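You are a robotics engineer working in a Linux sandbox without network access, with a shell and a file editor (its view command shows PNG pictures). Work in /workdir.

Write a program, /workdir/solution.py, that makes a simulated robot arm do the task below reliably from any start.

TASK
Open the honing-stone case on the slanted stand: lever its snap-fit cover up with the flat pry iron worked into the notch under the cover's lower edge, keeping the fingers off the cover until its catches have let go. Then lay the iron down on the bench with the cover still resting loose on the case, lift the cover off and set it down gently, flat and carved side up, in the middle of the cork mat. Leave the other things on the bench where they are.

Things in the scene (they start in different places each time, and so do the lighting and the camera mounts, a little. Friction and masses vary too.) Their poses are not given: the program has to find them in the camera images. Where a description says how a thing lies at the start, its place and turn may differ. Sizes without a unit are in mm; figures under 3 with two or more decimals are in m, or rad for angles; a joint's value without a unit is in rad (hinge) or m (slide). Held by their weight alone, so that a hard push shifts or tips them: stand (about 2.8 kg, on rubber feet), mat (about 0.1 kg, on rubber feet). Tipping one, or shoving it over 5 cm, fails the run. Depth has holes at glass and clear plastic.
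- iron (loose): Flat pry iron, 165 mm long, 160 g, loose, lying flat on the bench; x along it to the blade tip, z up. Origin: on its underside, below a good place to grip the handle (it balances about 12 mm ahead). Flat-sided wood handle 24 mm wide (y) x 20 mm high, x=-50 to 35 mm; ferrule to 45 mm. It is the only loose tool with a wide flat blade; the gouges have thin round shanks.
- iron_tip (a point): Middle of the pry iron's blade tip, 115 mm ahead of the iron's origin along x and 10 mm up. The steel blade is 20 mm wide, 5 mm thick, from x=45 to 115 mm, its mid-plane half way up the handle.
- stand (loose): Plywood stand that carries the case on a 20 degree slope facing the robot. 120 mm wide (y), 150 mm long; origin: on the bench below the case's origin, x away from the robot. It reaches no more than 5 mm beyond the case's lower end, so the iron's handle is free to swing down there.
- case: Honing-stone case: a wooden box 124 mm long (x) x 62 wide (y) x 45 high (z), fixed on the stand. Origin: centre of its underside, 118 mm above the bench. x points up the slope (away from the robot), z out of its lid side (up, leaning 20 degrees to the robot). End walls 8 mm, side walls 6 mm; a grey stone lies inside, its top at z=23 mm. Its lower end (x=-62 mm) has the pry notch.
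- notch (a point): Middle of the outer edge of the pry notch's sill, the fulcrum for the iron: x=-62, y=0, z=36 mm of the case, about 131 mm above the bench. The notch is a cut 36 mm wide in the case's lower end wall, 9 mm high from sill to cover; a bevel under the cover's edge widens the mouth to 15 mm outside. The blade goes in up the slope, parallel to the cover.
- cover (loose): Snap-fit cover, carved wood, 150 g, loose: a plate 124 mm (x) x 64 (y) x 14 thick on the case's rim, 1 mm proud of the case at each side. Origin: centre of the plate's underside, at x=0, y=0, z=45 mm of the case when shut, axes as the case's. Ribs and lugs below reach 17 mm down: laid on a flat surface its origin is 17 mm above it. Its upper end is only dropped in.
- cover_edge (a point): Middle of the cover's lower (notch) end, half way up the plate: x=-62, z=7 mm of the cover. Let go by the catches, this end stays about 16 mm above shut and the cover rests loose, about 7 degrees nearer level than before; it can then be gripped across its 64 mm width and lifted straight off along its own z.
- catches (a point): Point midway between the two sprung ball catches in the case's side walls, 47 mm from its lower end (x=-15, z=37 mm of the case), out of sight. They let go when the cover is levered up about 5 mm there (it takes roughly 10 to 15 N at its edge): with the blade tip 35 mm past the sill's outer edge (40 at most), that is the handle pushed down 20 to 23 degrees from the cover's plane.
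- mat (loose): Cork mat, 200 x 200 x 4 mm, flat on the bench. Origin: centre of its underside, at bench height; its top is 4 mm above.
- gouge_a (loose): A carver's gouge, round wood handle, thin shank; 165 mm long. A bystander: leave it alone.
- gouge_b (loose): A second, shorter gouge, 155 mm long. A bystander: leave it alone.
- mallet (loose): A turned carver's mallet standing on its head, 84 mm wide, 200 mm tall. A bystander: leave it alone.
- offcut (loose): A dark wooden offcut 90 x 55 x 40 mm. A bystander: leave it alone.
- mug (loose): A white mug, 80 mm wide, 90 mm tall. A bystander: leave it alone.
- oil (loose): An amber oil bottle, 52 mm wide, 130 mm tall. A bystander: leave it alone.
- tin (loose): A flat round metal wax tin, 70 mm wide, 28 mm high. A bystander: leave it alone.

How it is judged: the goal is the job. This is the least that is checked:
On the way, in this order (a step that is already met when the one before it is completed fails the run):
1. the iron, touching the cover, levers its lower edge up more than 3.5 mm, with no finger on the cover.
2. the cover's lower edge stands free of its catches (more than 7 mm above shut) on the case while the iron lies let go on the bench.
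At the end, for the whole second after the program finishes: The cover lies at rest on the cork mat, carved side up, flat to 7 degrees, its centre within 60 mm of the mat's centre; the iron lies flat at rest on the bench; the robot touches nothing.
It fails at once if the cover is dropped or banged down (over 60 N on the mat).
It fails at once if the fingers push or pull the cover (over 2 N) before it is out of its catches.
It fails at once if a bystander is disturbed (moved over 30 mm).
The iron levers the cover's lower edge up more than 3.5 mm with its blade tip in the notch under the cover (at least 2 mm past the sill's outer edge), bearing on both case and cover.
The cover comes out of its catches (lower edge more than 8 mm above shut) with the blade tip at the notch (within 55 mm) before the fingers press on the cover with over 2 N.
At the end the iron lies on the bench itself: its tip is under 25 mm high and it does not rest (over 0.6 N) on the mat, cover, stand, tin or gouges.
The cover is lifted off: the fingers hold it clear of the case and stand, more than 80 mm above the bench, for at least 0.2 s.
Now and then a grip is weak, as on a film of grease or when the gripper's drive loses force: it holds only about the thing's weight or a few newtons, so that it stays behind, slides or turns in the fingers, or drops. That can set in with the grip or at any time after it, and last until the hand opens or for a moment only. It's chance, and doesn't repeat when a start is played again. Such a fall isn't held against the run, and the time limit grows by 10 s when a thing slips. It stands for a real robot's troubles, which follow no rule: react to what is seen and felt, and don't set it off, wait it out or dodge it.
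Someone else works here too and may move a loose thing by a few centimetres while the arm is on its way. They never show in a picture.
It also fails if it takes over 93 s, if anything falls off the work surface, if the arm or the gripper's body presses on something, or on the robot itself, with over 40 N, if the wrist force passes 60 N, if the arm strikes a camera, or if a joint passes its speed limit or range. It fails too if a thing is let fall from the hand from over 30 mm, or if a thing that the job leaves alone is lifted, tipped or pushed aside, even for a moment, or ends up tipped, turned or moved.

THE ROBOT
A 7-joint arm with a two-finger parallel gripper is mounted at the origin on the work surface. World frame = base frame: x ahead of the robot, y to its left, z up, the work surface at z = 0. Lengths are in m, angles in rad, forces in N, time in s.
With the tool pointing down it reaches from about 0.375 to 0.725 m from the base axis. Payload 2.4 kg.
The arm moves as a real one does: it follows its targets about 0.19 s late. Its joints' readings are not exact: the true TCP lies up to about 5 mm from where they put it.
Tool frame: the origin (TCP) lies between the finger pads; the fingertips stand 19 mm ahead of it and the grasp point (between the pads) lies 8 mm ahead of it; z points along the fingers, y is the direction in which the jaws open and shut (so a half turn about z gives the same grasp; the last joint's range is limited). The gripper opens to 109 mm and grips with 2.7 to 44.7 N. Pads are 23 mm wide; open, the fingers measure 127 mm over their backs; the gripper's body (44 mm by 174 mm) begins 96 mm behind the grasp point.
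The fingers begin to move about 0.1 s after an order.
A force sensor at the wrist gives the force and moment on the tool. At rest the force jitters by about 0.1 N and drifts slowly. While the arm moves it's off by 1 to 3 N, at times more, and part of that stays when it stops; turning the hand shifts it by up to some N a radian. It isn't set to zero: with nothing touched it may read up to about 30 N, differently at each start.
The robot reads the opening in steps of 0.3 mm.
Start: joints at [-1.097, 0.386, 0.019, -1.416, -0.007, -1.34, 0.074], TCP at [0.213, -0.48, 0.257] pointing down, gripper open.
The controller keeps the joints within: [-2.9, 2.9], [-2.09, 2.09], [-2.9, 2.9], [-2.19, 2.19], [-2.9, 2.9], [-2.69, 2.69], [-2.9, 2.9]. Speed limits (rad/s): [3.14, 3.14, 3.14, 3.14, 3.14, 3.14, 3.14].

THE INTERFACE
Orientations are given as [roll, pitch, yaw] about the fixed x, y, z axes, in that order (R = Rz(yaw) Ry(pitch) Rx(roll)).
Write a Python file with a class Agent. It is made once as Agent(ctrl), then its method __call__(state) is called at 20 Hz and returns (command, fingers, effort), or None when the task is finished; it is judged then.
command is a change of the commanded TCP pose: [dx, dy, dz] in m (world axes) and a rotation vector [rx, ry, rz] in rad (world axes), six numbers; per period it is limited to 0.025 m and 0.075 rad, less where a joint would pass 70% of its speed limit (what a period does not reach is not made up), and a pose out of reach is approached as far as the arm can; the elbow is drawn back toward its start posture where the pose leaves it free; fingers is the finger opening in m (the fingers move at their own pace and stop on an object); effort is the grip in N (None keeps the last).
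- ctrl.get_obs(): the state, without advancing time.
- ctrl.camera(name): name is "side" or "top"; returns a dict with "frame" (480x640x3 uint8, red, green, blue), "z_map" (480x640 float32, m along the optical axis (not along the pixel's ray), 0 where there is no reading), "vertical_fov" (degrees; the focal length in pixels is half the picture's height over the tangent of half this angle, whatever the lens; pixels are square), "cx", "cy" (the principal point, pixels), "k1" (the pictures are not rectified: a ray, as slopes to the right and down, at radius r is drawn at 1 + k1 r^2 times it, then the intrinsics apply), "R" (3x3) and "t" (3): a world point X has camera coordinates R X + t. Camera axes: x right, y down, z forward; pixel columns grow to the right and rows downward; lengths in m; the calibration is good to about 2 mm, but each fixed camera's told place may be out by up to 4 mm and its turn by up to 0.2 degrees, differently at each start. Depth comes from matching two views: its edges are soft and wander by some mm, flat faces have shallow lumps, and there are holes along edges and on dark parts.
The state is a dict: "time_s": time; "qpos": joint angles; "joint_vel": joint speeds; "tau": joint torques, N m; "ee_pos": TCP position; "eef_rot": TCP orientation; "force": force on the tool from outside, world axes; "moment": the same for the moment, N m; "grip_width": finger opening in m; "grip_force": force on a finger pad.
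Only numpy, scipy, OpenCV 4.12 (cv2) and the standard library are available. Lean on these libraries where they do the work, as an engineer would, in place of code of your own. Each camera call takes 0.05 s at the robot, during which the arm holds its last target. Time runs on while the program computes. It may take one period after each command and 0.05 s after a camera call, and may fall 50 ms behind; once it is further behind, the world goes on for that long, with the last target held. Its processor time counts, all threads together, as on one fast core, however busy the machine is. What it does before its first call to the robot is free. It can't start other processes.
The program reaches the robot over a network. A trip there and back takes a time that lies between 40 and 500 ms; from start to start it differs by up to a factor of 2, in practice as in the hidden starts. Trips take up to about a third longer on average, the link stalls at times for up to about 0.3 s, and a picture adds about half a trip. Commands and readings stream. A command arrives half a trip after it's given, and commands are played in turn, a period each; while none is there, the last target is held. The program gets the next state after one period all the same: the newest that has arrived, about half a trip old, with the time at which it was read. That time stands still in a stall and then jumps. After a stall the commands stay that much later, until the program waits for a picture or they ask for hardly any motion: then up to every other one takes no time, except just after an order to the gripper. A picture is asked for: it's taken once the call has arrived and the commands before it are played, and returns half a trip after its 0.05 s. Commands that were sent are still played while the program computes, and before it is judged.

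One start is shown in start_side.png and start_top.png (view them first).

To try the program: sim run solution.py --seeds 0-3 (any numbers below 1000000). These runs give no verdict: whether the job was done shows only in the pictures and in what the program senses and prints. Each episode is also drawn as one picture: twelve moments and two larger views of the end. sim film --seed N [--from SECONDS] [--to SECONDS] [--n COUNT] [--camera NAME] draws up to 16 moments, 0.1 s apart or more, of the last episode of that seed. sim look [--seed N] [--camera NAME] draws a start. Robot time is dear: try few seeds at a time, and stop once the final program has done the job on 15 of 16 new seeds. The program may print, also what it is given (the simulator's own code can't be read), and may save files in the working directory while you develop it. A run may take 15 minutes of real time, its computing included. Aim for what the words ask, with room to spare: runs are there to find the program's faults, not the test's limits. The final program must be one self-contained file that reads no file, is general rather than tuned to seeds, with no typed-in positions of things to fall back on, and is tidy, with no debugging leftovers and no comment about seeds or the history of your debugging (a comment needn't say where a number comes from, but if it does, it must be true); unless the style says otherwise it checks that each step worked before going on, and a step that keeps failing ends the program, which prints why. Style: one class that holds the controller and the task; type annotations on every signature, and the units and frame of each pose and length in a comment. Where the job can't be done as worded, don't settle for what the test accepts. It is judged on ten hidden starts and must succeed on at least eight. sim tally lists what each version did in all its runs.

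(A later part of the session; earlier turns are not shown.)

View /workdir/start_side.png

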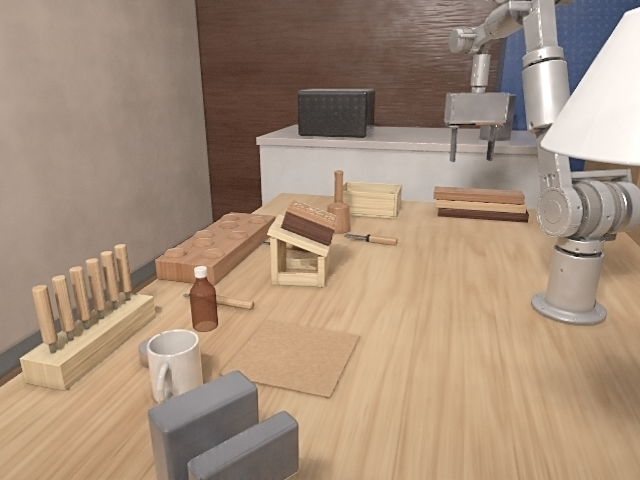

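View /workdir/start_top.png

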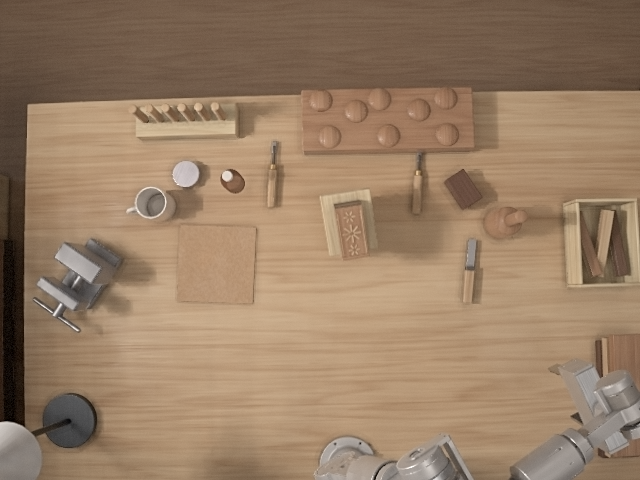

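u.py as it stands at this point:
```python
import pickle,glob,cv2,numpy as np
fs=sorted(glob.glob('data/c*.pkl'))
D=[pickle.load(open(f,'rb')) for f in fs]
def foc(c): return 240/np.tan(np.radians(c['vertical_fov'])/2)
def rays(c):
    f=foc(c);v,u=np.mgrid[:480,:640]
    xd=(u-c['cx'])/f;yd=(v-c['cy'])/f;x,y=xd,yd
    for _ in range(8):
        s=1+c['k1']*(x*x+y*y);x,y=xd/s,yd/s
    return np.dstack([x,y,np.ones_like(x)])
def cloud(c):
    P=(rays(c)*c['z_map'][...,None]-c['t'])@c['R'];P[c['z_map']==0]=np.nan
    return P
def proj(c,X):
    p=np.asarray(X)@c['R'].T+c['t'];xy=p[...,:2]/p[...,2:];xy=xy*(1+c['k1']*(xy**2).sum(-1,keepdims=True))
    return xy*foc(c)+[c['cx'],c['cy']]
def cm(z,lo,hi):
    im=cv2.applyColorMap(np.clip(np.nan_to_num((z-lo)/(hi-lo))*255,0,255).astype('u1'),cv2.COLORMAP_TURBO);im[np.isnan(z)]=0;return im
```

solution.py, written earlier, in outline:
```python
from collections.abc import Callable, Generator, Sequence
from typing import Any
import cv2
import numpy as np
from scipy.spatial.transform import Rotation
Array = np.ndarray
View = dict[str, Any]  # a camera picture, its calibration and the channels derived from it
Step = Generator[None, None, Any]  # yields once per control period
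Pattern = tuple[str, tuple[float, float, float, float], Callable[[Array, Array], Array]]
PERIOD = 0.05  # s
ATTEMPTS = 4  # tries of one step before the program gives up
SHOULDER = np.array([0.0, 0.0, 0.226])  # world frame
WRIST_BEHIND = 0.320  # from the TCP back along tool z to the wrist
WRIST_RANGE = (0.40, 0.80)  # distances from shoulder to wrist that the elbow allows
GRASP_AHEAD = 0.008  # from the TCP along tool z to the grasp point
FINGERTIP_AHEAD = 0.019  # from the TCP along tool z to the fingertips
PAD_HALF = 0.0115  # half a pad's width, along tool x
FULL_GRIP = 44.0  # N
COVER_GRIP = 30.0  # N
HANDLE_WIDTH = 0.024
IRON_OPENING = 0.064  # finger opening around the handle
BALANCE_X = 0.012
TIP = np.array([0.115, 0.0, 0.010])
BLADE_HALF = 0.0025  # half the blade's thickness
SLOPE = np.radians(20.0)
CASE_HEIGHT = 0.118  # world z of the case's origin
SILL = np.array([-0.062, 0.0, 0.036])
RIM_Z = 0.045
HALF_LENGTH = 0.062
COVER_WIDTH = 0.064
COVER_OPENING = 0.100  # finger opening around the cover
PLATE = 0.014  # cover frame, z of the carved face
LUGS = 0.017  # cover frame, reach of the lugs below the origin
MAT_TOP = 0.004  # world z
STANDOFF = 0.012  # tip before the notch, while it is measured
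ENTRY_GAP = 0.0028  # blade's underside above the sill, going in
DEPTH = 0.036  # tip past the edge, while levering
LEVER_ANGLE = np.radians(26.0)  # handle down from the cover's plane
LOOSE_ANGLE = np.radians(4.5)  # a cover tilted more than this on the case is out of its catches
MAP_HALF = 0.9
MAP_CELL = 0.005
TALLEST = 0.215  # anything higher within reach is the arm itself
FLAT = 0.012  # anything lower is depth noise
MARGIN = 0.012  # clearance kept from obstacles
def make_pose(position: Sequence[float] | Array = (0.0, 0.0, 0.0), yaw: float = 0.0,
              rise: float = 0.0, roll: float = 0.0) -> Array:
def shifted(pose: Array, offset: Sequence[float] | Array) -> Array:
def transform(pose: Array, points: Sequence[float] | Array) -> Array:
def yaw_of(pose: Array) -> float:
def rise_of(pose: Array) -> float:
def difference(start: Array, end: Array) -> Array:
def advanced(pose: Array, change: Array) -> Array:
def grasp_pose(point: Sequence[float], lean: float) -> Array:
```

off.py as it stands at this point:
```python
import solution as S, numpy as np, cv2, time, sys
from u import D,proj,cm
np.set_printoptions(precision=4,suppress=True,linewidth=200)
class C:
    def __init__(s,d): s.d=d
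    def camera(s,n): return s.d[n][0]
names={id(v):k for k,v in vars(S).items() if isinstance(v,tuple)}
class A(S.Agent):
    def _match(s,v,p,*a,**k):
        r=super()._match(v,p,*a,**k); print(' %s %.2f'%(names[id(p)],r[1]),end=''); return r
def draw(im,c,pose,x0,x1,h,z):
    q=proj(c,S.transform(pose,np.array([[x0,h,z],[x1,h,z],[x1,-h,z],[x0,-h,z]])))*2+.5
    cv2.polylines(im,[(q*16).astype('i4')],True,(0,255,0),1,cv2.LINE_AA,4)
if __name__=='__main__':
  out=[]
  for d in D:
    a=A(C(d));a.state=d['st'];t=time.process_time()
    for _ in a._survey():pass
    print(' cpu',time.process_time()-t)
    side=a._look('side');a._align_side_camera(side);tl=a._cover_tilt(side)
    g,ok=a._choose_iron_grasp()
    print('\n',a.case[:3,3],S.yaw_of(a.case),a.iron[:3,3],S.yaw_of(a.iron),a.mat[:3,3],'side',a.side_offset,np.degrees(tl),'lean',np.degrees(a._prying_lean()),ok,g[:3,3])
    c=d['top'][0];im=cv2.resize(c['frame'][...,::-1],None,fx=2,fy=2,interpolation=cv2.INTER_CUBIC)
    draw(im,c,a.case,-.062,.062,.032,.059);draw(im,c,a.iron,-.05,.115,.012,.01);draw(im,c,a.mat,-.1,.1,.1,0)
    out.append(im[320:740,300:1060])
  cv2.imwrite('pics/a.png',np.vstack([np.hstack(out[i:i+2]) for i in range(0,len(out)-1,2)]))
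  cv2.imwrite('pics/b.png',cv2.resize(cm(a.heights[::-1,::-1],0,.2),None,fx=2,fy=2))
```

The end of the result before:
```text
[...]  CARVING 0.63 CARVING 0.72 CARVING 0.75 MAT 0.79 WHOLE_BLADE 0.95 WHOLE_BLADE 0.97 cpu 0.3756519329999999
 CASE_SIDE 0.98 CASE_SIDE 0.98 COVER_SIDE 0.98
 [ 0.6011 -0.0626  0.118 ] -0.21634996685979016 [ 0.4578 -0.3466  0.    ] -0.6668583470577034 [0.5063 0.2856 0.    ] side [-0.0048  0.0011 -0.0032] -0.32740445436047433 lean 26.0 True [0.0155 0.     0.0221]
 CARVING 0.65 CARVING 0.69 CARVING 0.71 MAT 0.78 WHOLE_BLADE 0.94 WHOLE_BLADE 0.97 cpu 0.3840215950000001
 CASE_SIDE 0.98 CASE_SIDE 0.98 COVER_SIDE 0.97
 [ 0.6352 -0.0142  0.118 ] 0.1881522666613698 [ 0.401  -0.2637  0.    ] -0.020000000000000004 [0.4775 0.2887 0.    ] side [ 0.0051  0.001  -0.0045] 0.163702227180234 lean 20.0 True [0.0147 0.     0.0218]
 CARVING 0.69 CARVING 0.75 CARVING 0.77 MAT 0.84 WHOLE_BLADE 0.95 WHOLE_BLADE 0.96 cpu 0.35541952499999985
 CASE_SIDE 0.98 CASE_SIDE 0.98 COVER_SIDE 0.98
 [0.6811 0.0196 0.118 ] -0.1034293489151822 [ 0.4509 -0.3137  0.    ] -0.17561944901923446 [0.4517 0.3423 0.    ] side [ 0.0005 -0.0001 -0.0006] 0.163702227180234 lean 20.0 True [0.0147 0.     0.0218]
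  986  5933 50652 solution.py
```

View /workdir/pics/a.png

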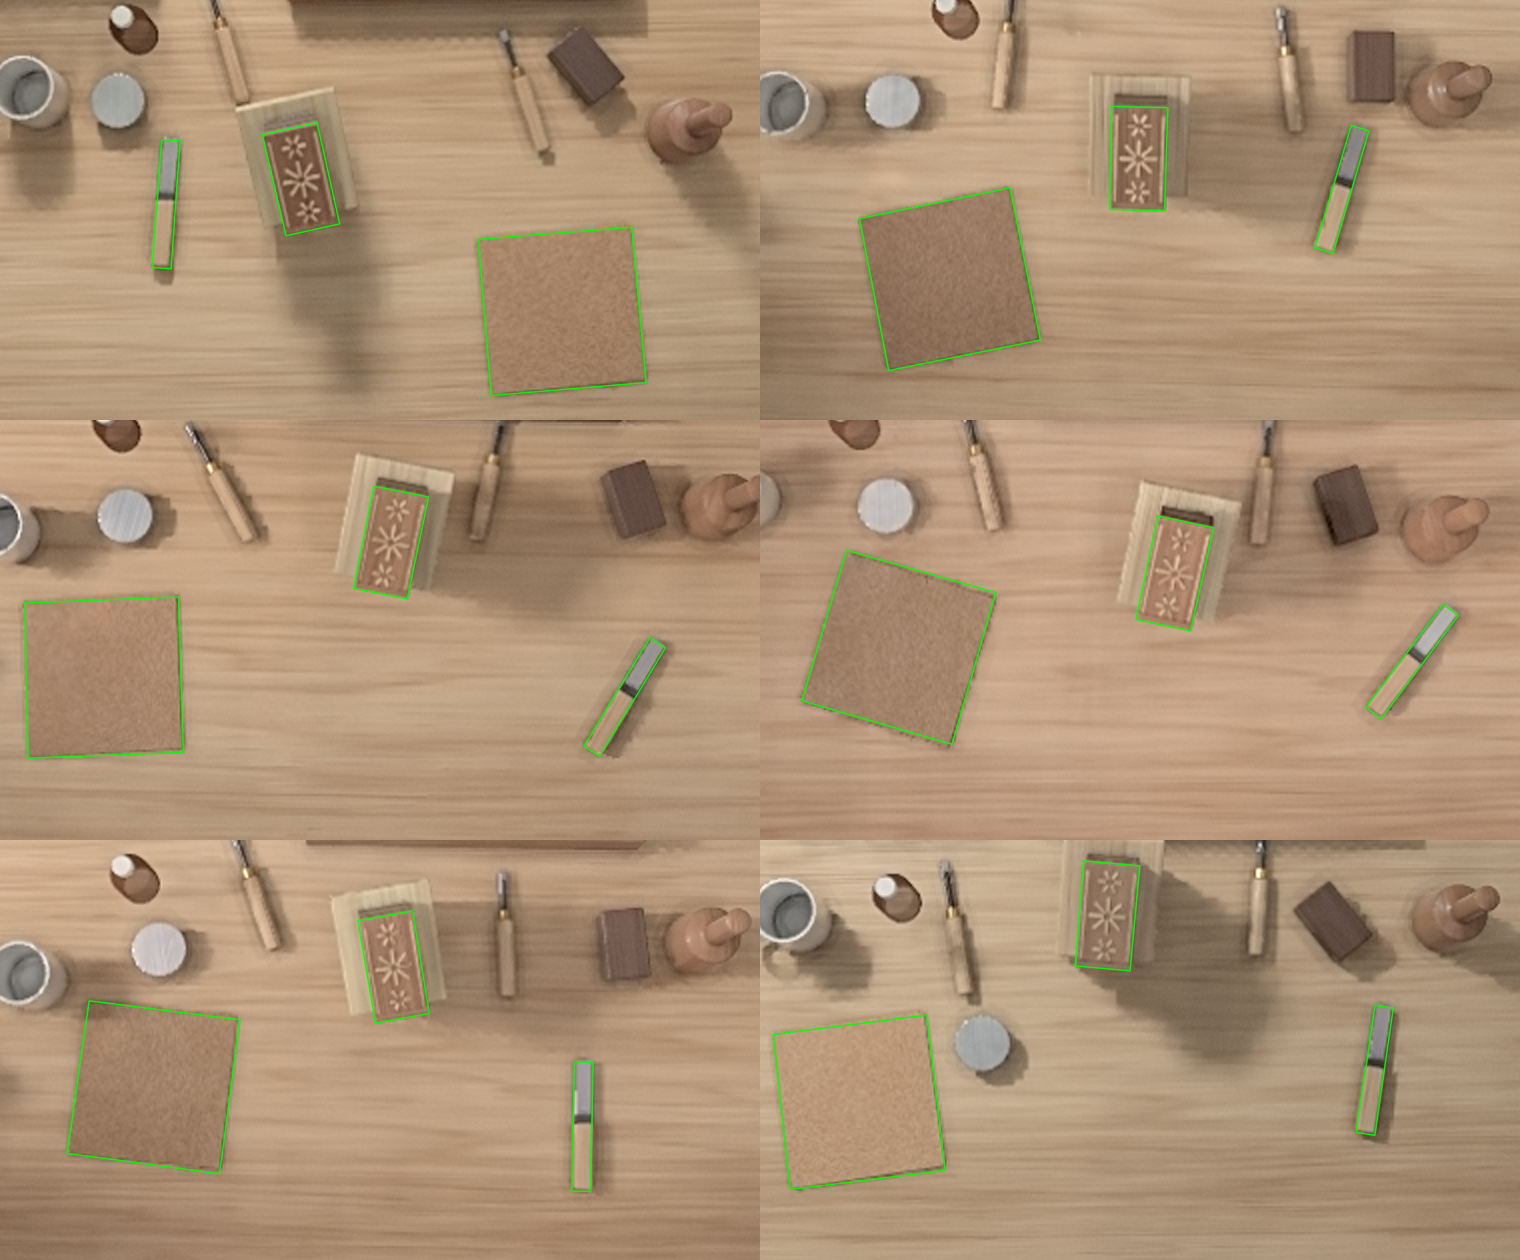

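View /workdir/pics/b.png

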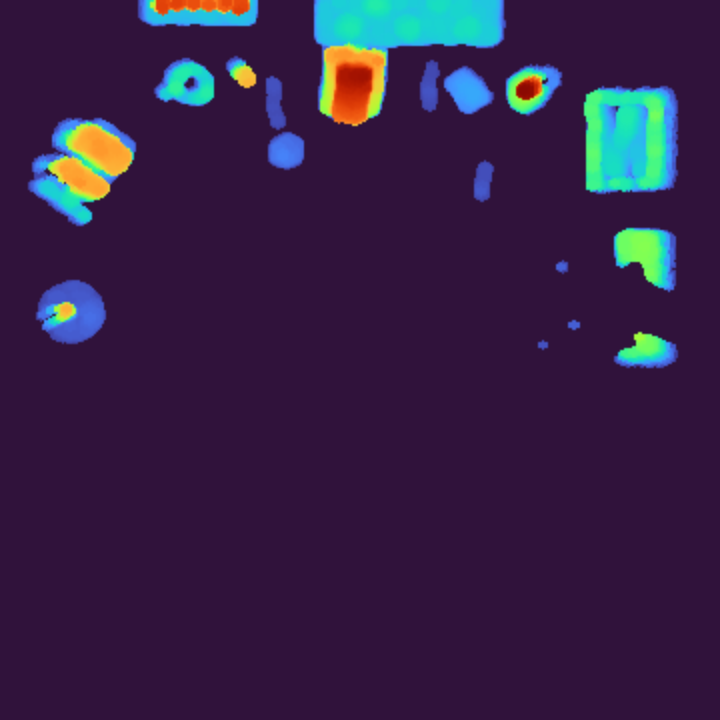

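```bash
cd /workdir; mkdir -p logs; cat > mk.py <<'E'
import sys
extra=open(sys.argv[1]).read() if len(sys.argv)>1 else ''
open('dbg.py','w').write(open('solution.py').read()+'''
import pickle,time,os
_B=Agent
_names={id(v):k for k,v in list(globals().items()) if isinstance(v,tuple)}
class Agent(_B):
    def __init__(s,c):
        super().__init__(c); s.L=[];s.V=[];s.M=[];s.T=[]
    def _look(s,n):
        v=super()._look(n); v['id']=len(s.V)
        s.V.append((s.state,n,{k:v[k] for k in('frame','z_map','vertical_fov','cx','cy','k1','R','t')})); return v
    def _match(s,v,p,*a,**k):
        r=super()._match(v,p,*a,**k); s.M.append((s.state['time_s'],v['id'],_names[id(p)],a[0],r[0],r[1],p[1])); return r
    def _say(s,t):
        s.T.append((s.state['time_s'],t)); super()._say(t)
    def __call__(s,st):
        r=super().__call__(st)
        g=s.task;n=[];loc={}
        while g is not None and getattr(g,'gi_frame',None) is not None:
            n.append(g.gi_code.co_name)
            if n[-1] in('_lever','_insert'): loc={k:v for k,v in g.gi_frame.f_locals.items() if k in('angle','gap','depth','bearing','along','normal')}
            g=g.gi_yieldfrom
        s.L.append((st,s.target.copy(),n,loc,s.held.copy(),s.arm_offset.copy(),s.side_offset.copy(),s.case.copy()))
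        if r is None:
            k='%.3f_%.3f'%tuple(s.V[0][2]['t'][:2]); print('log',k)
            pickle.dump((s.L,s.V,s.M,s.T),open('/workdir/logs/%s.pkl'%k,'wb'))
        return r
'''+extra)
E
cat > an.py <<'E'
import pickle,sys,glob,os,numpy as np,cv2
import solution as S
from u import proj
np.set_printoptions(precision=1,suppress=True,linewidth=200)
def load(k=None):
    return pickle.load(open('logs/%s.pkl'%k if k else max(glob.glob('logs/*.pkl'),key=os.path.getmtime),'rb'))
if __name__=='__main__':
    L,V,M,T=load(sys.argv[1] if sys.argv[1]!='-' else None); what=sys.argv[2]
    if 'p' in what:
        last=None
        for st,tg,n,loc,held,ao,so,case in L:
            n=[x for x in n[2:] if x not in('_tick',)]
            if n!=last: print('%.2f'%st['time_s'],'/'.join(n),st['ee_pos']*1e3,st['force']-L[0][0]['force'],'w%.1f g%.0f'%(st['grip_width']*1e3,st['grip_force']),'held',held[:3,3]*1e3,'%.1f'%np.degrees(np.arctan2(-held[2,0],held[0,0])),'ao',ao*1e3,'so',so*1e3); last=n
    if 'm' in what:
        for t,i,n,a,b,sc,e in M: print('%.1f'%t,i,n,'%.2f'%sc,(np.linalg.inv(a)@b)[:2,3]*1e3,'%.1f'%np.degrees(S.yaw_of(np.linalg.inv(a)@b)))
    if 'f' in what:
        k=0
        for st,tg,n,loc,*_ in L:
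            if loc:
                k+=1
                if k%3==0: print('%.2f'%st['time_s'],{a:round(float(np.degrees(b) if a=='angle' else b*1e3 if a in('gap','depth') else b),1) for a,b in loc.items()},np.round(st['moment']-L[0][0]['moment'],2).tolist(),'q4 %.2f q6 %.2f'%tuple(st['qpos'][[3,5]]),'w%.1f'%(st['grip_width']*1e3))
    if 'r' in what:
        t0,t1=map(float,sys.argv[3:5])
        for st,tg,n,loc,*_ in L[::2]:
            if t0<=st['time_s']<=t1: print('%.2f'%st['time_s'],n[-3:],tg[:3,3]*1e3,st['ee_pos']*1e3,st['force']-L[0][0]['force'],np.round(st['moment']-L[0][0]['moment'],2).tolist(),'w%.1f g%.1f'%(st['grip_width']*1e3,st['grip_force']))
    if 'v' in what:
        last={}
        for m in M: last[m[1],m[2]]=m
        ims=[]
        for (i,n),(t,_,_,a,b,sc,e) in last.items():
            c=V[i][2];q=proj(c,S.transform(b,np.array([[e[0],e[2],0],[e[1],e[2],0],[e[1],e[3],0],[e[0],e[3],0],[0,0,0]])))
            h=75 if n=='MAT' else 50;z=300/(2*h);o=np.round(q[:4].mean(0))-h
            im=cv2.warpAffine(c['frame'][...,::-1],np.array([[z,0,-o[0]*z],[0,z,-o[1]*z]]),(300,300),flags=cv2.INTER_CUBIC)
            q=((q-o)*z*16).astype('i4');cv2.polylines(im,[q[:4]],True,(0,255,0),1,cv2.LINE_AA,4);cv2.circle(im,tuple(q[4].tolist()),24,(0,0,255),-1,cv2.LINE_AA,4)
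            cv2.putText(im,'%.1f %s %.2f'%(t,n,sc),(3,15),0,.5,(255,0,0),2);ims.append(im)
        while len(ims)%6: ims.append(0*ims[0])
        cv2.imwrite('pics/a.png',np.vstack([np.hstack(ims[i:i+6]) for i in range(0,len(ims),6)]))
E
python3 mk.py; sim run dbg.py --seeds 1; python3 an.py - pmfv
```

View /workdir/pics/a.png

```text
seed 1: ran (50.57 s, 0.16 s of it while the program computed)
  peaks (forces smoothed over 0.04 s; joint_speed as a share of its limit): {'wrist_N': 18.73, 'joint_speed': 0.4}
  printed:
      0.0 s  surveying the bench
      0.0 s  prying the cover loose
     14.2 s  setback: the side camera does not see the blade
     14.7 s  prying the cover loose
     28.5 s  setback: the side camera does not see the blade
     29.0 s  prying the cover loose
     43.0 s  setback: the side camera does not see the blade
     43.4 s  prying the cover loose
     48.8 s  setback: the hand met something on its way
     49.2 s  giving up: prying the cover loose failed 4 times, last because the hand met something on its way
    log 0.030_0.589
seed 1 drawn, picture: /workdir/pics/film_8_1.png
1 run
0.00 _survey [ 214.4 -478.8  254.9] [0. 0. 0.] w108.9 g0 held [0. 0. 0.] -0.0 ao [0. 0. 0.] so [0. 0. 0.]
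0.03 _pry_cover/_fetch_iron/_pick_iron/_travel/_move [ 214.4 -478.8  254.9] [ 0.1 -0.1 -0.3] w108.9 g0 held [0. 0. 0.] -0.0 ao [0. 0. 0.] so [0. 0. 0.]
3.42 _pry_cover/_fetch_iron/_pick_iron/_travel/_move/_settle [453.7 267.1 121.1] [1.8 1.1 0.2] w64.0 g0 held [0. 0. 0.] -0.0 ao [0. 0. 0.] so [0. 0. 0.]
4.02 _pry_cover/_fetch_iron/_pick_iron/_travel/_move [451.4 267.7  87.3] [0.2 0.9 0. ] w64.0 g0 held [0. 0. 0.] -0.0 ao [0. 0. 0.] so [0. 0. 0.]
5.22 _pry_cover/_fetch_iron/_pick_iron/_travel/_move/_settle [518.8 270.7  70.3] [ 1.2  1.6 -0.4] w64.0 g0 held [0. 0. 0.] -0.0 ao [0. 0. 0.] so [0. 0. 0.]
5.72 _pry_cover/_fetch_iron/_pick_iron/_move [521.  272.1  57.8] [ 0.2  0.7 -0.2] w64.0 g0 held [0. 0. 0.] -0.0 ao [0. 0. 0.] so [0. 0. 0.]
6.47 _pry_cover/_fetch_iron/_pick_iron/_move/_settle [519.8 271.9  36.3] [ 1.3  0.5 -1. ] w64.0 g0 held [0. 0. 0.] -0.0 ao [0. 0. 0.] so [0. 0. 0.]
6.97 _pry_cover/_fetch_iron/_pick_iron/_probe [518.6 271.5  29.7] [ 0.5  1.  -0.1] w64.0 g0 held [0. 0. 0.] -0.0 ao [0. 0. 0.] so [0. 0. 0.]
7.78 _pry_cover/_fetch_iron/_pick_iron/_probe/_back_off [519.  271.6  24.8] [1.  0.6 3.3] w64.0 g2 held [0. 0. 0.] -0.0 ao [0. 0. 0.] so [0. 0. 0.]
7.83 _pry_cover/_fetch_iron/_pick_iron/_move [519.  271.6  24.8] [0.9 0.7 5.3] w64.0 g3 held [0. 0. 0.] -0.0 ao [0. 0. 0.] so [0. 0. 0.]
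8.22 _pry_cover/_fetch_iron/_pick_iron/_grip/_wait [519.1 271.7  24.9] [-0.6  0.   2.8] w64.0 g1 held [0. 0. 0.] -0.0 ao [0. 0. 0.] so [0. 0. 0.]
9.03 _pry_cover/_fetch_iron/_pick_iron/_move [519.9 271.5  25.4] [ 0.4  0.7 -2.2] w23.7 g44 held [-2.7  0.  27.9] 30.0 ao [0.  0.  2.6] so [0. 0. 0.]
9.78 _pry_cover/_line_up/_travel/_move [520.6 271.3  62.8] [-0.1  0.3 -1.2] w23.7 g44 held [-2.7  0.  27.9] 30.0 ao [0.  0.  2.6] so [0. 0. 0.]
12.03 _pry_cover/_line_up/_travel/_move/_settle [382.6  56.2  86.7] [ 1.5  0.4 -2.2] w23.7 g44 held [-2.7  0.  27.9] 30.0 ao [0.  0.  2.6] so [0. 0. 0.]
12.72 _pry_cover/_line_up/_move [381.9  51.5  66.5] [ 0.   1.1 -1.1] w23.7 g44 held [-2.7  0.  27.9] 30.0 ao [ 1.5 -7.3  2.6] so [-0.3 -0.1  0.9]
13.74 _pry_cover/_line_up/_move/_settle [386.4  48.1  98.9] [ 1.3  0.5 -1.1] w23.7 g44 held [-2.7  0.  27.9] 30.0 ao [ 1.5 -7.3  2.6] so [-0.3 -0.1  0.9]
14.24 _wait [387.3  44.4 109.2] [ 0.5  1.4 -1.7] w23.7 g44 held [-2.7  0.  27.9] 30.0 ao [ 1.5 -7.3  2.6] so [-0.3 -0.1  0.9]
14.67 _pry_cover/_lay_iron_down/_travel/_move [387.3  44.5 109.4] [ 0.4  1.1 -1.9] w23.7 g44 held [-2.7  0.  27.9] 30.0 ao [ 1.5 -7.3  2.6] so [-0.3 -0.1  0.9]
16.12 _pry_cover/_lay_iron_down/_travel/_move/_settle [358.7  41.6  88. ] [-0.3  0.2 -3.5] w23.7 g44 held [-2.7  0.  27.9] 30.0 ao [ 1.5 -7.3  2.6] so [-0.3 -0.1  0.9]
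16.73 _pry_cover/_lay_iron_down/_lower_onto/_move [356.5  42.   55.9] [ 0.1  1.2 -1.7] w23.7 g44 held [-2.7  0.  27.9] 30.0 ao [ 1.5 -7.3  2.6] so [-0.3 -0.1  0.9]
17.52 _pry_cover/_lay_iron_down/_lower_onto/_move/_settle [356.   41.9  40.9] [ 0.9  0.9 -2.2] w23.7 g44 held [-2.7  0.  27.9] 30.0 ao [ 1.5 -7.3  2.6] so [-0.3 -0.1  0.9]
18.02 _pry_cover/_lay_iron_down/_lower_onto [355.9  41.8  32.2] [ 0.5  1.2 -1.9] w23.7 g44 held [-2.7  0.  27.9] 30.0 ao [ 1.5 -7.3  2.6] so [-0.3 -0.1  0.9]
19.02 _pry_cover/_lay_iron_down/_lower_onto/_back_off [355.8  41.8  24.1] [2.  1.3 5. ] w23.7 g44 held [-2.7  0.  27.9] 30.0 ao [ 1.5 -7.3  2.6] so [-0.3 -0.1  0.9]
19.07 _pry_cover/_lay_iron_down/_release [355.8  41.9  24.1] [3.3 0.9 9.5] w23.7 g44 held [-2.7  0.  27.9] 30.0 ao [ 1.5 -7.3  2.6] so [-0.3 -0.1  0.9]
19.57 _pry_cover/_lay_iron_down/_move [355.9  37.3  23.9] [ 1.1 -2.6  2.8] w58.7 g2 held [-2.7  0.  27.9] 30.0 ao [ 1.5 -7.3  2.6] so [-0.3 -0.1  0.9]
20.18 _pry_cover/_fetch_iron/_pick_iron/_travel/_move [354.7  44.4  59.2] [0.4 0.8 1. ] w64.0 g0 held [-2.7  0.  27.9] 30.0 ao [ 1.5 -7.3  2.6] so [-0.3 -0.1  0.9]
20.62 _pry_cover/_fetch_iron/_pick_iron/_travel/_move/_settle [357.2  43.7  72.1] [-0.  -0.6 -0.4] w64.0 g0 held [-2.7  0.  27.9] 30.0 ao [ 1.5 -7.3  2.6] so [-0.3 -0.1  0.9]
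21.12 _pry_cover/_fetch_iron/_pick_iron/_move [356.1  41.1  57.3] [ 0.6  0.8 -0.3] w64.0 g0 held [-2.7  0.  27.9] 30.0 ao [ 1.5 -7.3  2.6] so [-0.3 -0.1  0.9]
21.82 _pry_cover/_fetch_iron/_pick_iron/_move/_settle [355.7  42.1  38.2] [0.5 1.1 0.7] w64.0 g0 held [-2.7  0.  27.9] 30.0 ao [ 1.5 -7.3  2.6] so [-0.3 -0.1  0.9]
22.32 _pry_cover/_fetch_iron/_pick_iron/_probe [355.7  42.6  30.1] [ 0.7  0.6 -0.2] w64.0 g0 held [-2.7  0.  27.9] 30.0 ao [ 1.5 -7.3  2.6] so [-0.3 -0.1  0.9]
23.23 _pry_cover/_fetch_iron/_pick_iron/_probe/_back_off [355.6  42.9  23.9] [2.  1.5 4.8] w64.0 g3 held [-2.7  0.  27.9] 30.0 ao [ 1.5 -7.3  2.6] so [-0.3 -0.1  0.9]
23.27 _pry_cover/_fetch_iron/_pick_iron/_move [355.6  43.   23.7] [2.  1.4 8. ] w64.0 g4 held [-2.7  0.  27.9] 30.0 ao [ 1.5 -7.3  2.6] so [-0.3 -0.1  0.9]
23.67 _pry_cover/_fetch_iron/_pick_iron/_grip/_wait [355.6  43.   23.7] [4.1 1.5 9.4] w64.0 g5 held [-2.7  0.  27.9] 30.0 ao [ 1.5 -7.3  2.6] so [-0.3 -0.1  0.9]
24.48 _pry_cover/_fetch_iron/_pick_iron/_move [356.   41.4  24.6] [ 0.3  0.8 -2.2] w23.7 g44 held [-2.4  0.  28. ] 30.0 ao [ 1.5 -7.3  1.5] so [-0.3 -0.1  0.9]
25.23 _pry_cover/_line_up/_travel/_move [355.9  42.3  61.1] [ 0.4  0.8 -1.8] w23.7 g44 held [-2.4  0.  28. ] 30.0 ao [ 1.5 -7.3  1.5] so [-0.3 -0.1  0.9]
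26.32 _pry_cover/_line_up/_travel/_move/_settle [379.2  44.1  68.1] [ 1.   1.2 -1.7] w23.7 g44 held [-2.4  0.  28. ] 30.0 ao [ 1.5 -7.3  1.5] so [-0.3 -0.1  0.9]
26.98 _pry_cover/_line_up/_move [382.4  43.7  65.5] [ 0.2  0.8 -1.6] w23.7 g44 held [-2.4  0.  28. ] 30.0 ao [ 1.5 -7.6  1.5] so [-0.3 -0.1  0.9]
27.98 _pry_cover/_line_up/_move/_settle [385.9  44.6  94.9] [ 0.2  0.5 -1.9] w23.7 g44 held [-2.4  0.  28. ] 30.0 ao [ 1.5 -7.6  1.5] so [-0.3 -0.1  0.9]
28.52 _wait [387.1  44.1 108.3] [ 0.5  0.7 -1.8] w23.7 g44 held [-2.4  0.  28. ] 30.0 ao [ 1.5 -7.6  1.5] so [-0.3 -0.1  0.9]
28.96 _pry_cover/_lay_iron_down/_travel/_move [387.2  44.1 108.4] [ 0.7  0.8 -2. ] w23.7 g44 held [-2.4  0.  28. ] 30.0 ao [ 1.5 -7.6  1.5] so [-0.3 -0.1  0.9]
30.42 _pry_cover/_lay_iron_down/_travel/_move/_settle [359.2  40.4  78.4] [ 1.6  0.9 -3.5] w23.7 g44 held [-2.4  0.  28. ] 30.0 ao [ 1.5 -7.6  1.5] so [-0.3 -0.1  0.9]
31.01 _pry_cover/_lay_iron_down/_lower_onto/_move [356.3  41.9  55. ] [ 0.7  0.7 -2. ] w23.7 g44 held [-2.4  0.  28. ] 30.0 ao [ 1.5 -7.6  1.5] so [-0.3 -0.1  0.9]
31.87 _pry_cover/_lay_iron_down/_lower_onto/_move/_settle [355.7  41.8  36.4] [ 0.4  0.9 -1.4] w23.7 g44 held [-2.4  0.  28. ] 30.0 ao [ 1.5 -7.6  1.5] so [-0.3 -0.1  0.9]
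32.37 _pry_cover/_lay_iron_down/_lower_onto [355.7  41.8  31.4] [ 0.5  0.9 -2.2] w23.7 g44 held [-2.4  0.  28. ] 30.0 ao [ 1.5 -7.6  1.5] so [-0.3 -0.1  0.9]
33.27 _pry_cover/_lay_iron_down/_lower_onto/_back_off [355.5  41.8  24.1] [2.6 1.6 5.2] w23.7 g44 held [-2.4  0.  28. ] 30.0 ao [ 1.5 -7.6  1.5] so [-0.3 -0.1  0.9]
33.31 _pry_cover/_lay_iron_down/_release [355.5  41.8  24.1] [3.4 1.4 9.6] w23.7 g44 held [-2.4  0.  28. ] 30.0 ao [ 1.5 -7.6  1.5] so [-0.3 -0.1  0.9]
33.77 _pry_cover/_lay_iron_down/_move [353.2  49.3  24. ] [0.2 7.8 4.7] w58.7 g3 held [-2.4  0.  28. ] 30.0 ao [ 1.5 -7.6  1.5] so [-0.3 -0.1  0.9]
34.37 _pry_cover/_fetch_iron/_pick_iron/_travel/_move [354.5  41.1  66.6] [ 0.1 -0.   0.5] w64.0 g0 held [-2.4  0.  28. ] 30.0 ao [ 1.5 -7.6  1.5] so [-0.3 -0.1  0.9]
34.82 _pry_cover/_fetch_iron/_pick_iron/_travel/_move/_settle [357.1  42.7  72.3] [ 0.5  0.9 -0.4] w64.0 g0 held [-2.4  0.  28. ] 30.0 ao [ 1.5 -7.6  1.5] so [-0.3 -0.1  0.9]
35.32 _pry_cover/_fetch_iron/_pick_iron/_move [356.   41.2  57.4] [ 0.6  1.  -0.3] w64.0 g0 held [-2.4  0.  28. ] 30.0 ao [ 1.5 -7.6  1.5] so [-0.3 -0.1  0.9]
36.02 _pry_cover/_fetch_iron/_pick_iron/_move/_settle [355.7  42.3  38.3] [ 0.2  0.5 -0.6] w64.0 g0 held [-2.4  0.  28. ] 30.0 ao [ 1.5 -7.6  1.5] so [-0.3 -0.1  0.9]
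36.57 _pry_cover/_fetch_iron/_pick_iron/_probe [355.7  42.7  30.1] [ 0.6  0.9 -0.3] w64.0 g0 held [-2.4  0.  28. ] 30.0 ao [ 1.5 -7.6  1.5] so [-0.3 -0.1  0.9]
37.47 _pry_cover/_fetch_iron/_pick_iron/_probe/_back_off [355.6  42.7  23.8] [1.6 1.5 4.6] w64.0 g2 held [-2.4  0.  28. ] 30.0 ao [ 1.5 -7.6  1.5] so [-0.3 -0.1  0.9]
37.52 _pry_cover/_fetch_iron/_pick_iron/_move [355.6  42.8  23.7] [2.2 1.5 7.7] w64.0 g4 held [-2.4  0.  28. ] 30.0 ao [ 1.5 -7.6  1.5] so [-0.3 -0.1  0.9]
37.92 _pry_cover/_fetch_iron/_pick_iron/_grip/_wait [355.6  42.8  23.7] [4.1 1.7 9.1] w64.0 g5 held [-2.4  0.  28. ] 30.0 ao [ 1.5 -7.6  1.5] so [-0.3 -0.1  0.9]
38.72 _pry_cover/_fetch_iron/_pick_iron/_move [356.   41.2  24.7] [ 0.7  1.2 -1.6] w23.7 g44 held [-2.4  0.  28.1] 30.0 ao [ 1.5 -7.6  1.5] so [-0.3 -0.1  0.9]
39.47 _pry_cover/_line_up/_travel/_move [355.5  42.1  40. ] [ 0.4  2.3 -2.8] w23.7 g44 held [-2.4  0.  28.1] 30.0 ao [ 1.5 -7.6  1.5] so [-0.3 -0.1  0.9]
40.57 _pry_cover/_line_up/_travel/_move/_settle [375.8  43.   69.8] [-0.1  0.4 -2.6] w23.7 g44 held [-2.4  0.  28.1] 30.0 ao [ 1.5 -7.6  1.5] so [-0.3 -0.1  0.9]
41.26 _pry_cover/_line_up/_move [382.5  43.3  65.6] [ 0.3  0.8 -1.4] w23.7 g44 held [-2.4  0.  28.1] 30.0 ao [ 1.5 -7.6  1.5] so [-0.3 -0.1  0.9]
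42.38 _pry_cover/_line_up/_move/_settle [386.   44.4  94.6] [ 0.5  1.1 -1.5] w23.7 g44 held [-2.4  0.  28.1] 30.0 ao [ 1.5 -7.6  1.5] so [-0.3 -0.1  0.9]
42.97 _wait [387.3  44.2 108.3] [ 0.3  0.3 -2.4] w23.7 g44 held [-2.4  0.  28.1] 30.0 ao [ 1.5 -7.6  1.5] so [-0.3 -0.1  0.9]
43.38 _pry_cover/_lay_iron_down/_travel/_move [387.3  44.1 108.3] [-0.   0.7 -2. ] w23.7 g44 held [-2.4  0.  28.1] 30.0 ao [ 1.5 -7.6  1.5] so [-0.3 -0.1  0.9]
44.83 _pry_cover/_lay_iron_down/_travel/_move/_settle [359.3  40.2  78.5] [ 1.2  0.3 -3.4] w23.7 g44 held [-2.4  0.  28.1] 30.0 ao [ 1.5 -7.6  1.5] so [-0.3 -0.1  0.9]
45.42 _pry_cover/_lay_iron_down/_lower_onto/_move [356.3  41.9  55. ] [ 0.8  0.9 -1.7] w23.7 g44 held [-2.4  0.  28.1] 30.0 ao [ 1.5 -7.6  1.5] so [-0.3 -0.1  0.9]
46.18 _pry_cover/_lay_iron_down/_lower_onto/_move/_settle [355.8  41.8  39.5] [ 0.4  0.5 -2.4] w23.7 g44 held [-2.4  0.  28.1] 30.0 ao [ 1.5 -7.6  1.5] so [-0.3 -0.1  0.9]
46.73 _pry_cover/_lay_iron_down/_lower_onto [355.7  41.8  31.5] [ 0.6  0.4 -1.9] w23.7 g44 held [-2.4  0.  28.1] 30.0 ao [ 1.5 -7.6  1.5] so [-0.3 -0.1  0.9]
47.67 _pry_cover/_lay_iron_down/_lower_onto/_back_off [355.6  41.7  24.1] [1.7 1.  2.7] w23.7 g44 held [-2.4  0.  28.1] 30.0 ao [ 1.5 -7.6  1.5] so [-0.3 -0.1  0.9]
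47.73 _pry_cover/_lay_iron_down/_release [355.5  41.7  24.1] [3.2 1.5 8.2] w23.7 g44 held [-2.4  0.  28.1] 30.0 ao [ 1.5 -7.6  1.5] so [-0.3 -0.1  0.9]
48.22 _pry_cover/_lay_iron_down/_move [354.4  44.5  23.6] [ 4.2  8.9 10.9] w54.1 g6 held [-2.4  0.  28.1] 30.0 ao [ 1.5 -7.6  1.5] so [-0.3 -0.1  0.9]
48.62 _pry_cover/_lay_iron_down/_move/_back_off [354.3  44.2  25.6] [ 0.4  0.2 -1.8] w64.0 g0 held [-2.4  0.  28.1] 30.0 ao [ 1.5 -7.6  1.5] so [-0.3 -0.1  0.9]
48.76 _wait [353.5  41.2  42.8] [ 1.9  1.4 -1.3] w64.0 g0 held [-2.4  0.  28.1] 30.0 ao [ 1.5 -7.6  1.5] so [-0.3 -0.1  0.9]
49.17  [355.   44.1  29.9] [ 0.3  0.6 -1. ] w64.0 g0 held [-2.4  0.  28.1] 30.0 ao [ 1.5 -7.6  1.5] so [-0.3 -0.1  0.9]
0.0 0 CARVING 0.74 [-52.8 -11.6] 10.3
0.0 0 CARVING 0.78 [1. 0.] 1.7
0.0 0 CARVING 0.81 [-0.4 -0.4] 0.0
0.0 0 MAT 0.94 [ -61.7 -238.8] 3.2
0.0 0 WHOLE_BLADE 0.94 [168.9 259.5] -4.5
0.0 0 WHOLE_BLADE 0.96 [-1.  1.] 0.0
4.0 1 WHOLE_BLADE 0.96 [0. 0.] 0.0
4.0 1 WHOLE_BLADE 0.96 [-0. -1.] -2.3
12.7 2 CARVING 0.74 [-49.2  -9. ] 10.3
12.7 2 CARVING 0.78 [ 0. -1.] 1.7
12.7 2 CARVING 0.81 [-0.4  0.4] 0.0
12.7 3 CASE_SIDE 0.99 [0. 1.] -0.0
12.7 3 CASE_SIDE 0.98 [ 0. -0.] -0.0
12.7 2 BLADE_END 0.93 [-0.  7.] -0.0
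12.7 2 BLADE_END 0.93 [-0.4  0.4] -0.0
14.2 4 BLADE_SIDE 0.29 [-7.4 11.2] 6.9
14.2 4 BLADE_SIDE 0.29 [-0.6  0.6] 0.4
27.0 5 CARVING 0.78 [-51.5  -7.3] 10.3
27.0 5 CARVING 0.80 [0. 0.] 1.7
27.0 5 CARVING 0.81 [0. 0.] 0.0
27.0 6 CASE_SIDE 0.99 [0. 1.] -0.0
27.0 6 CASE_SIDE 0.98 [ 0. -0.] -0.0
27.0 5 BLADE_END 0.94 [-1.  0.] 0.0
27.0 5 BLADE_END 0.94 [-0.4  0.4] 0.0
28.5 7 BLADE_SIDE 0.26 [-8.9 11.8] 8.6
28.5 7 BLADE_SIDE 0.26 [-0.  -0.6] -0.9
41.3 8 CARVING 0.74 [-55.1 -10. ] 10.3
41.3 8 CARVING 0.79 [1. 0.] 1.7
41.3 8 CARVING 0.81 [0.  0.4] 0.0
41.3 9 CASE_SIDE 0.99 [0. 1.] -0.0
41.3 9 CASE_SIDE 0.98 [0. 0.] -0.0
41.3 8 BLADE_END 0.94 [-2. -0.] 0.0
41.3 8 BLADE_END 0.94 [0.4 0. ] 0.0
43.0 10 BLADE_SIDE 0.27 [-7.4 11.2] 6.9
43.0 10 BLADE_SIDE 0.27 [-0.6 -0. ] 0.4
```

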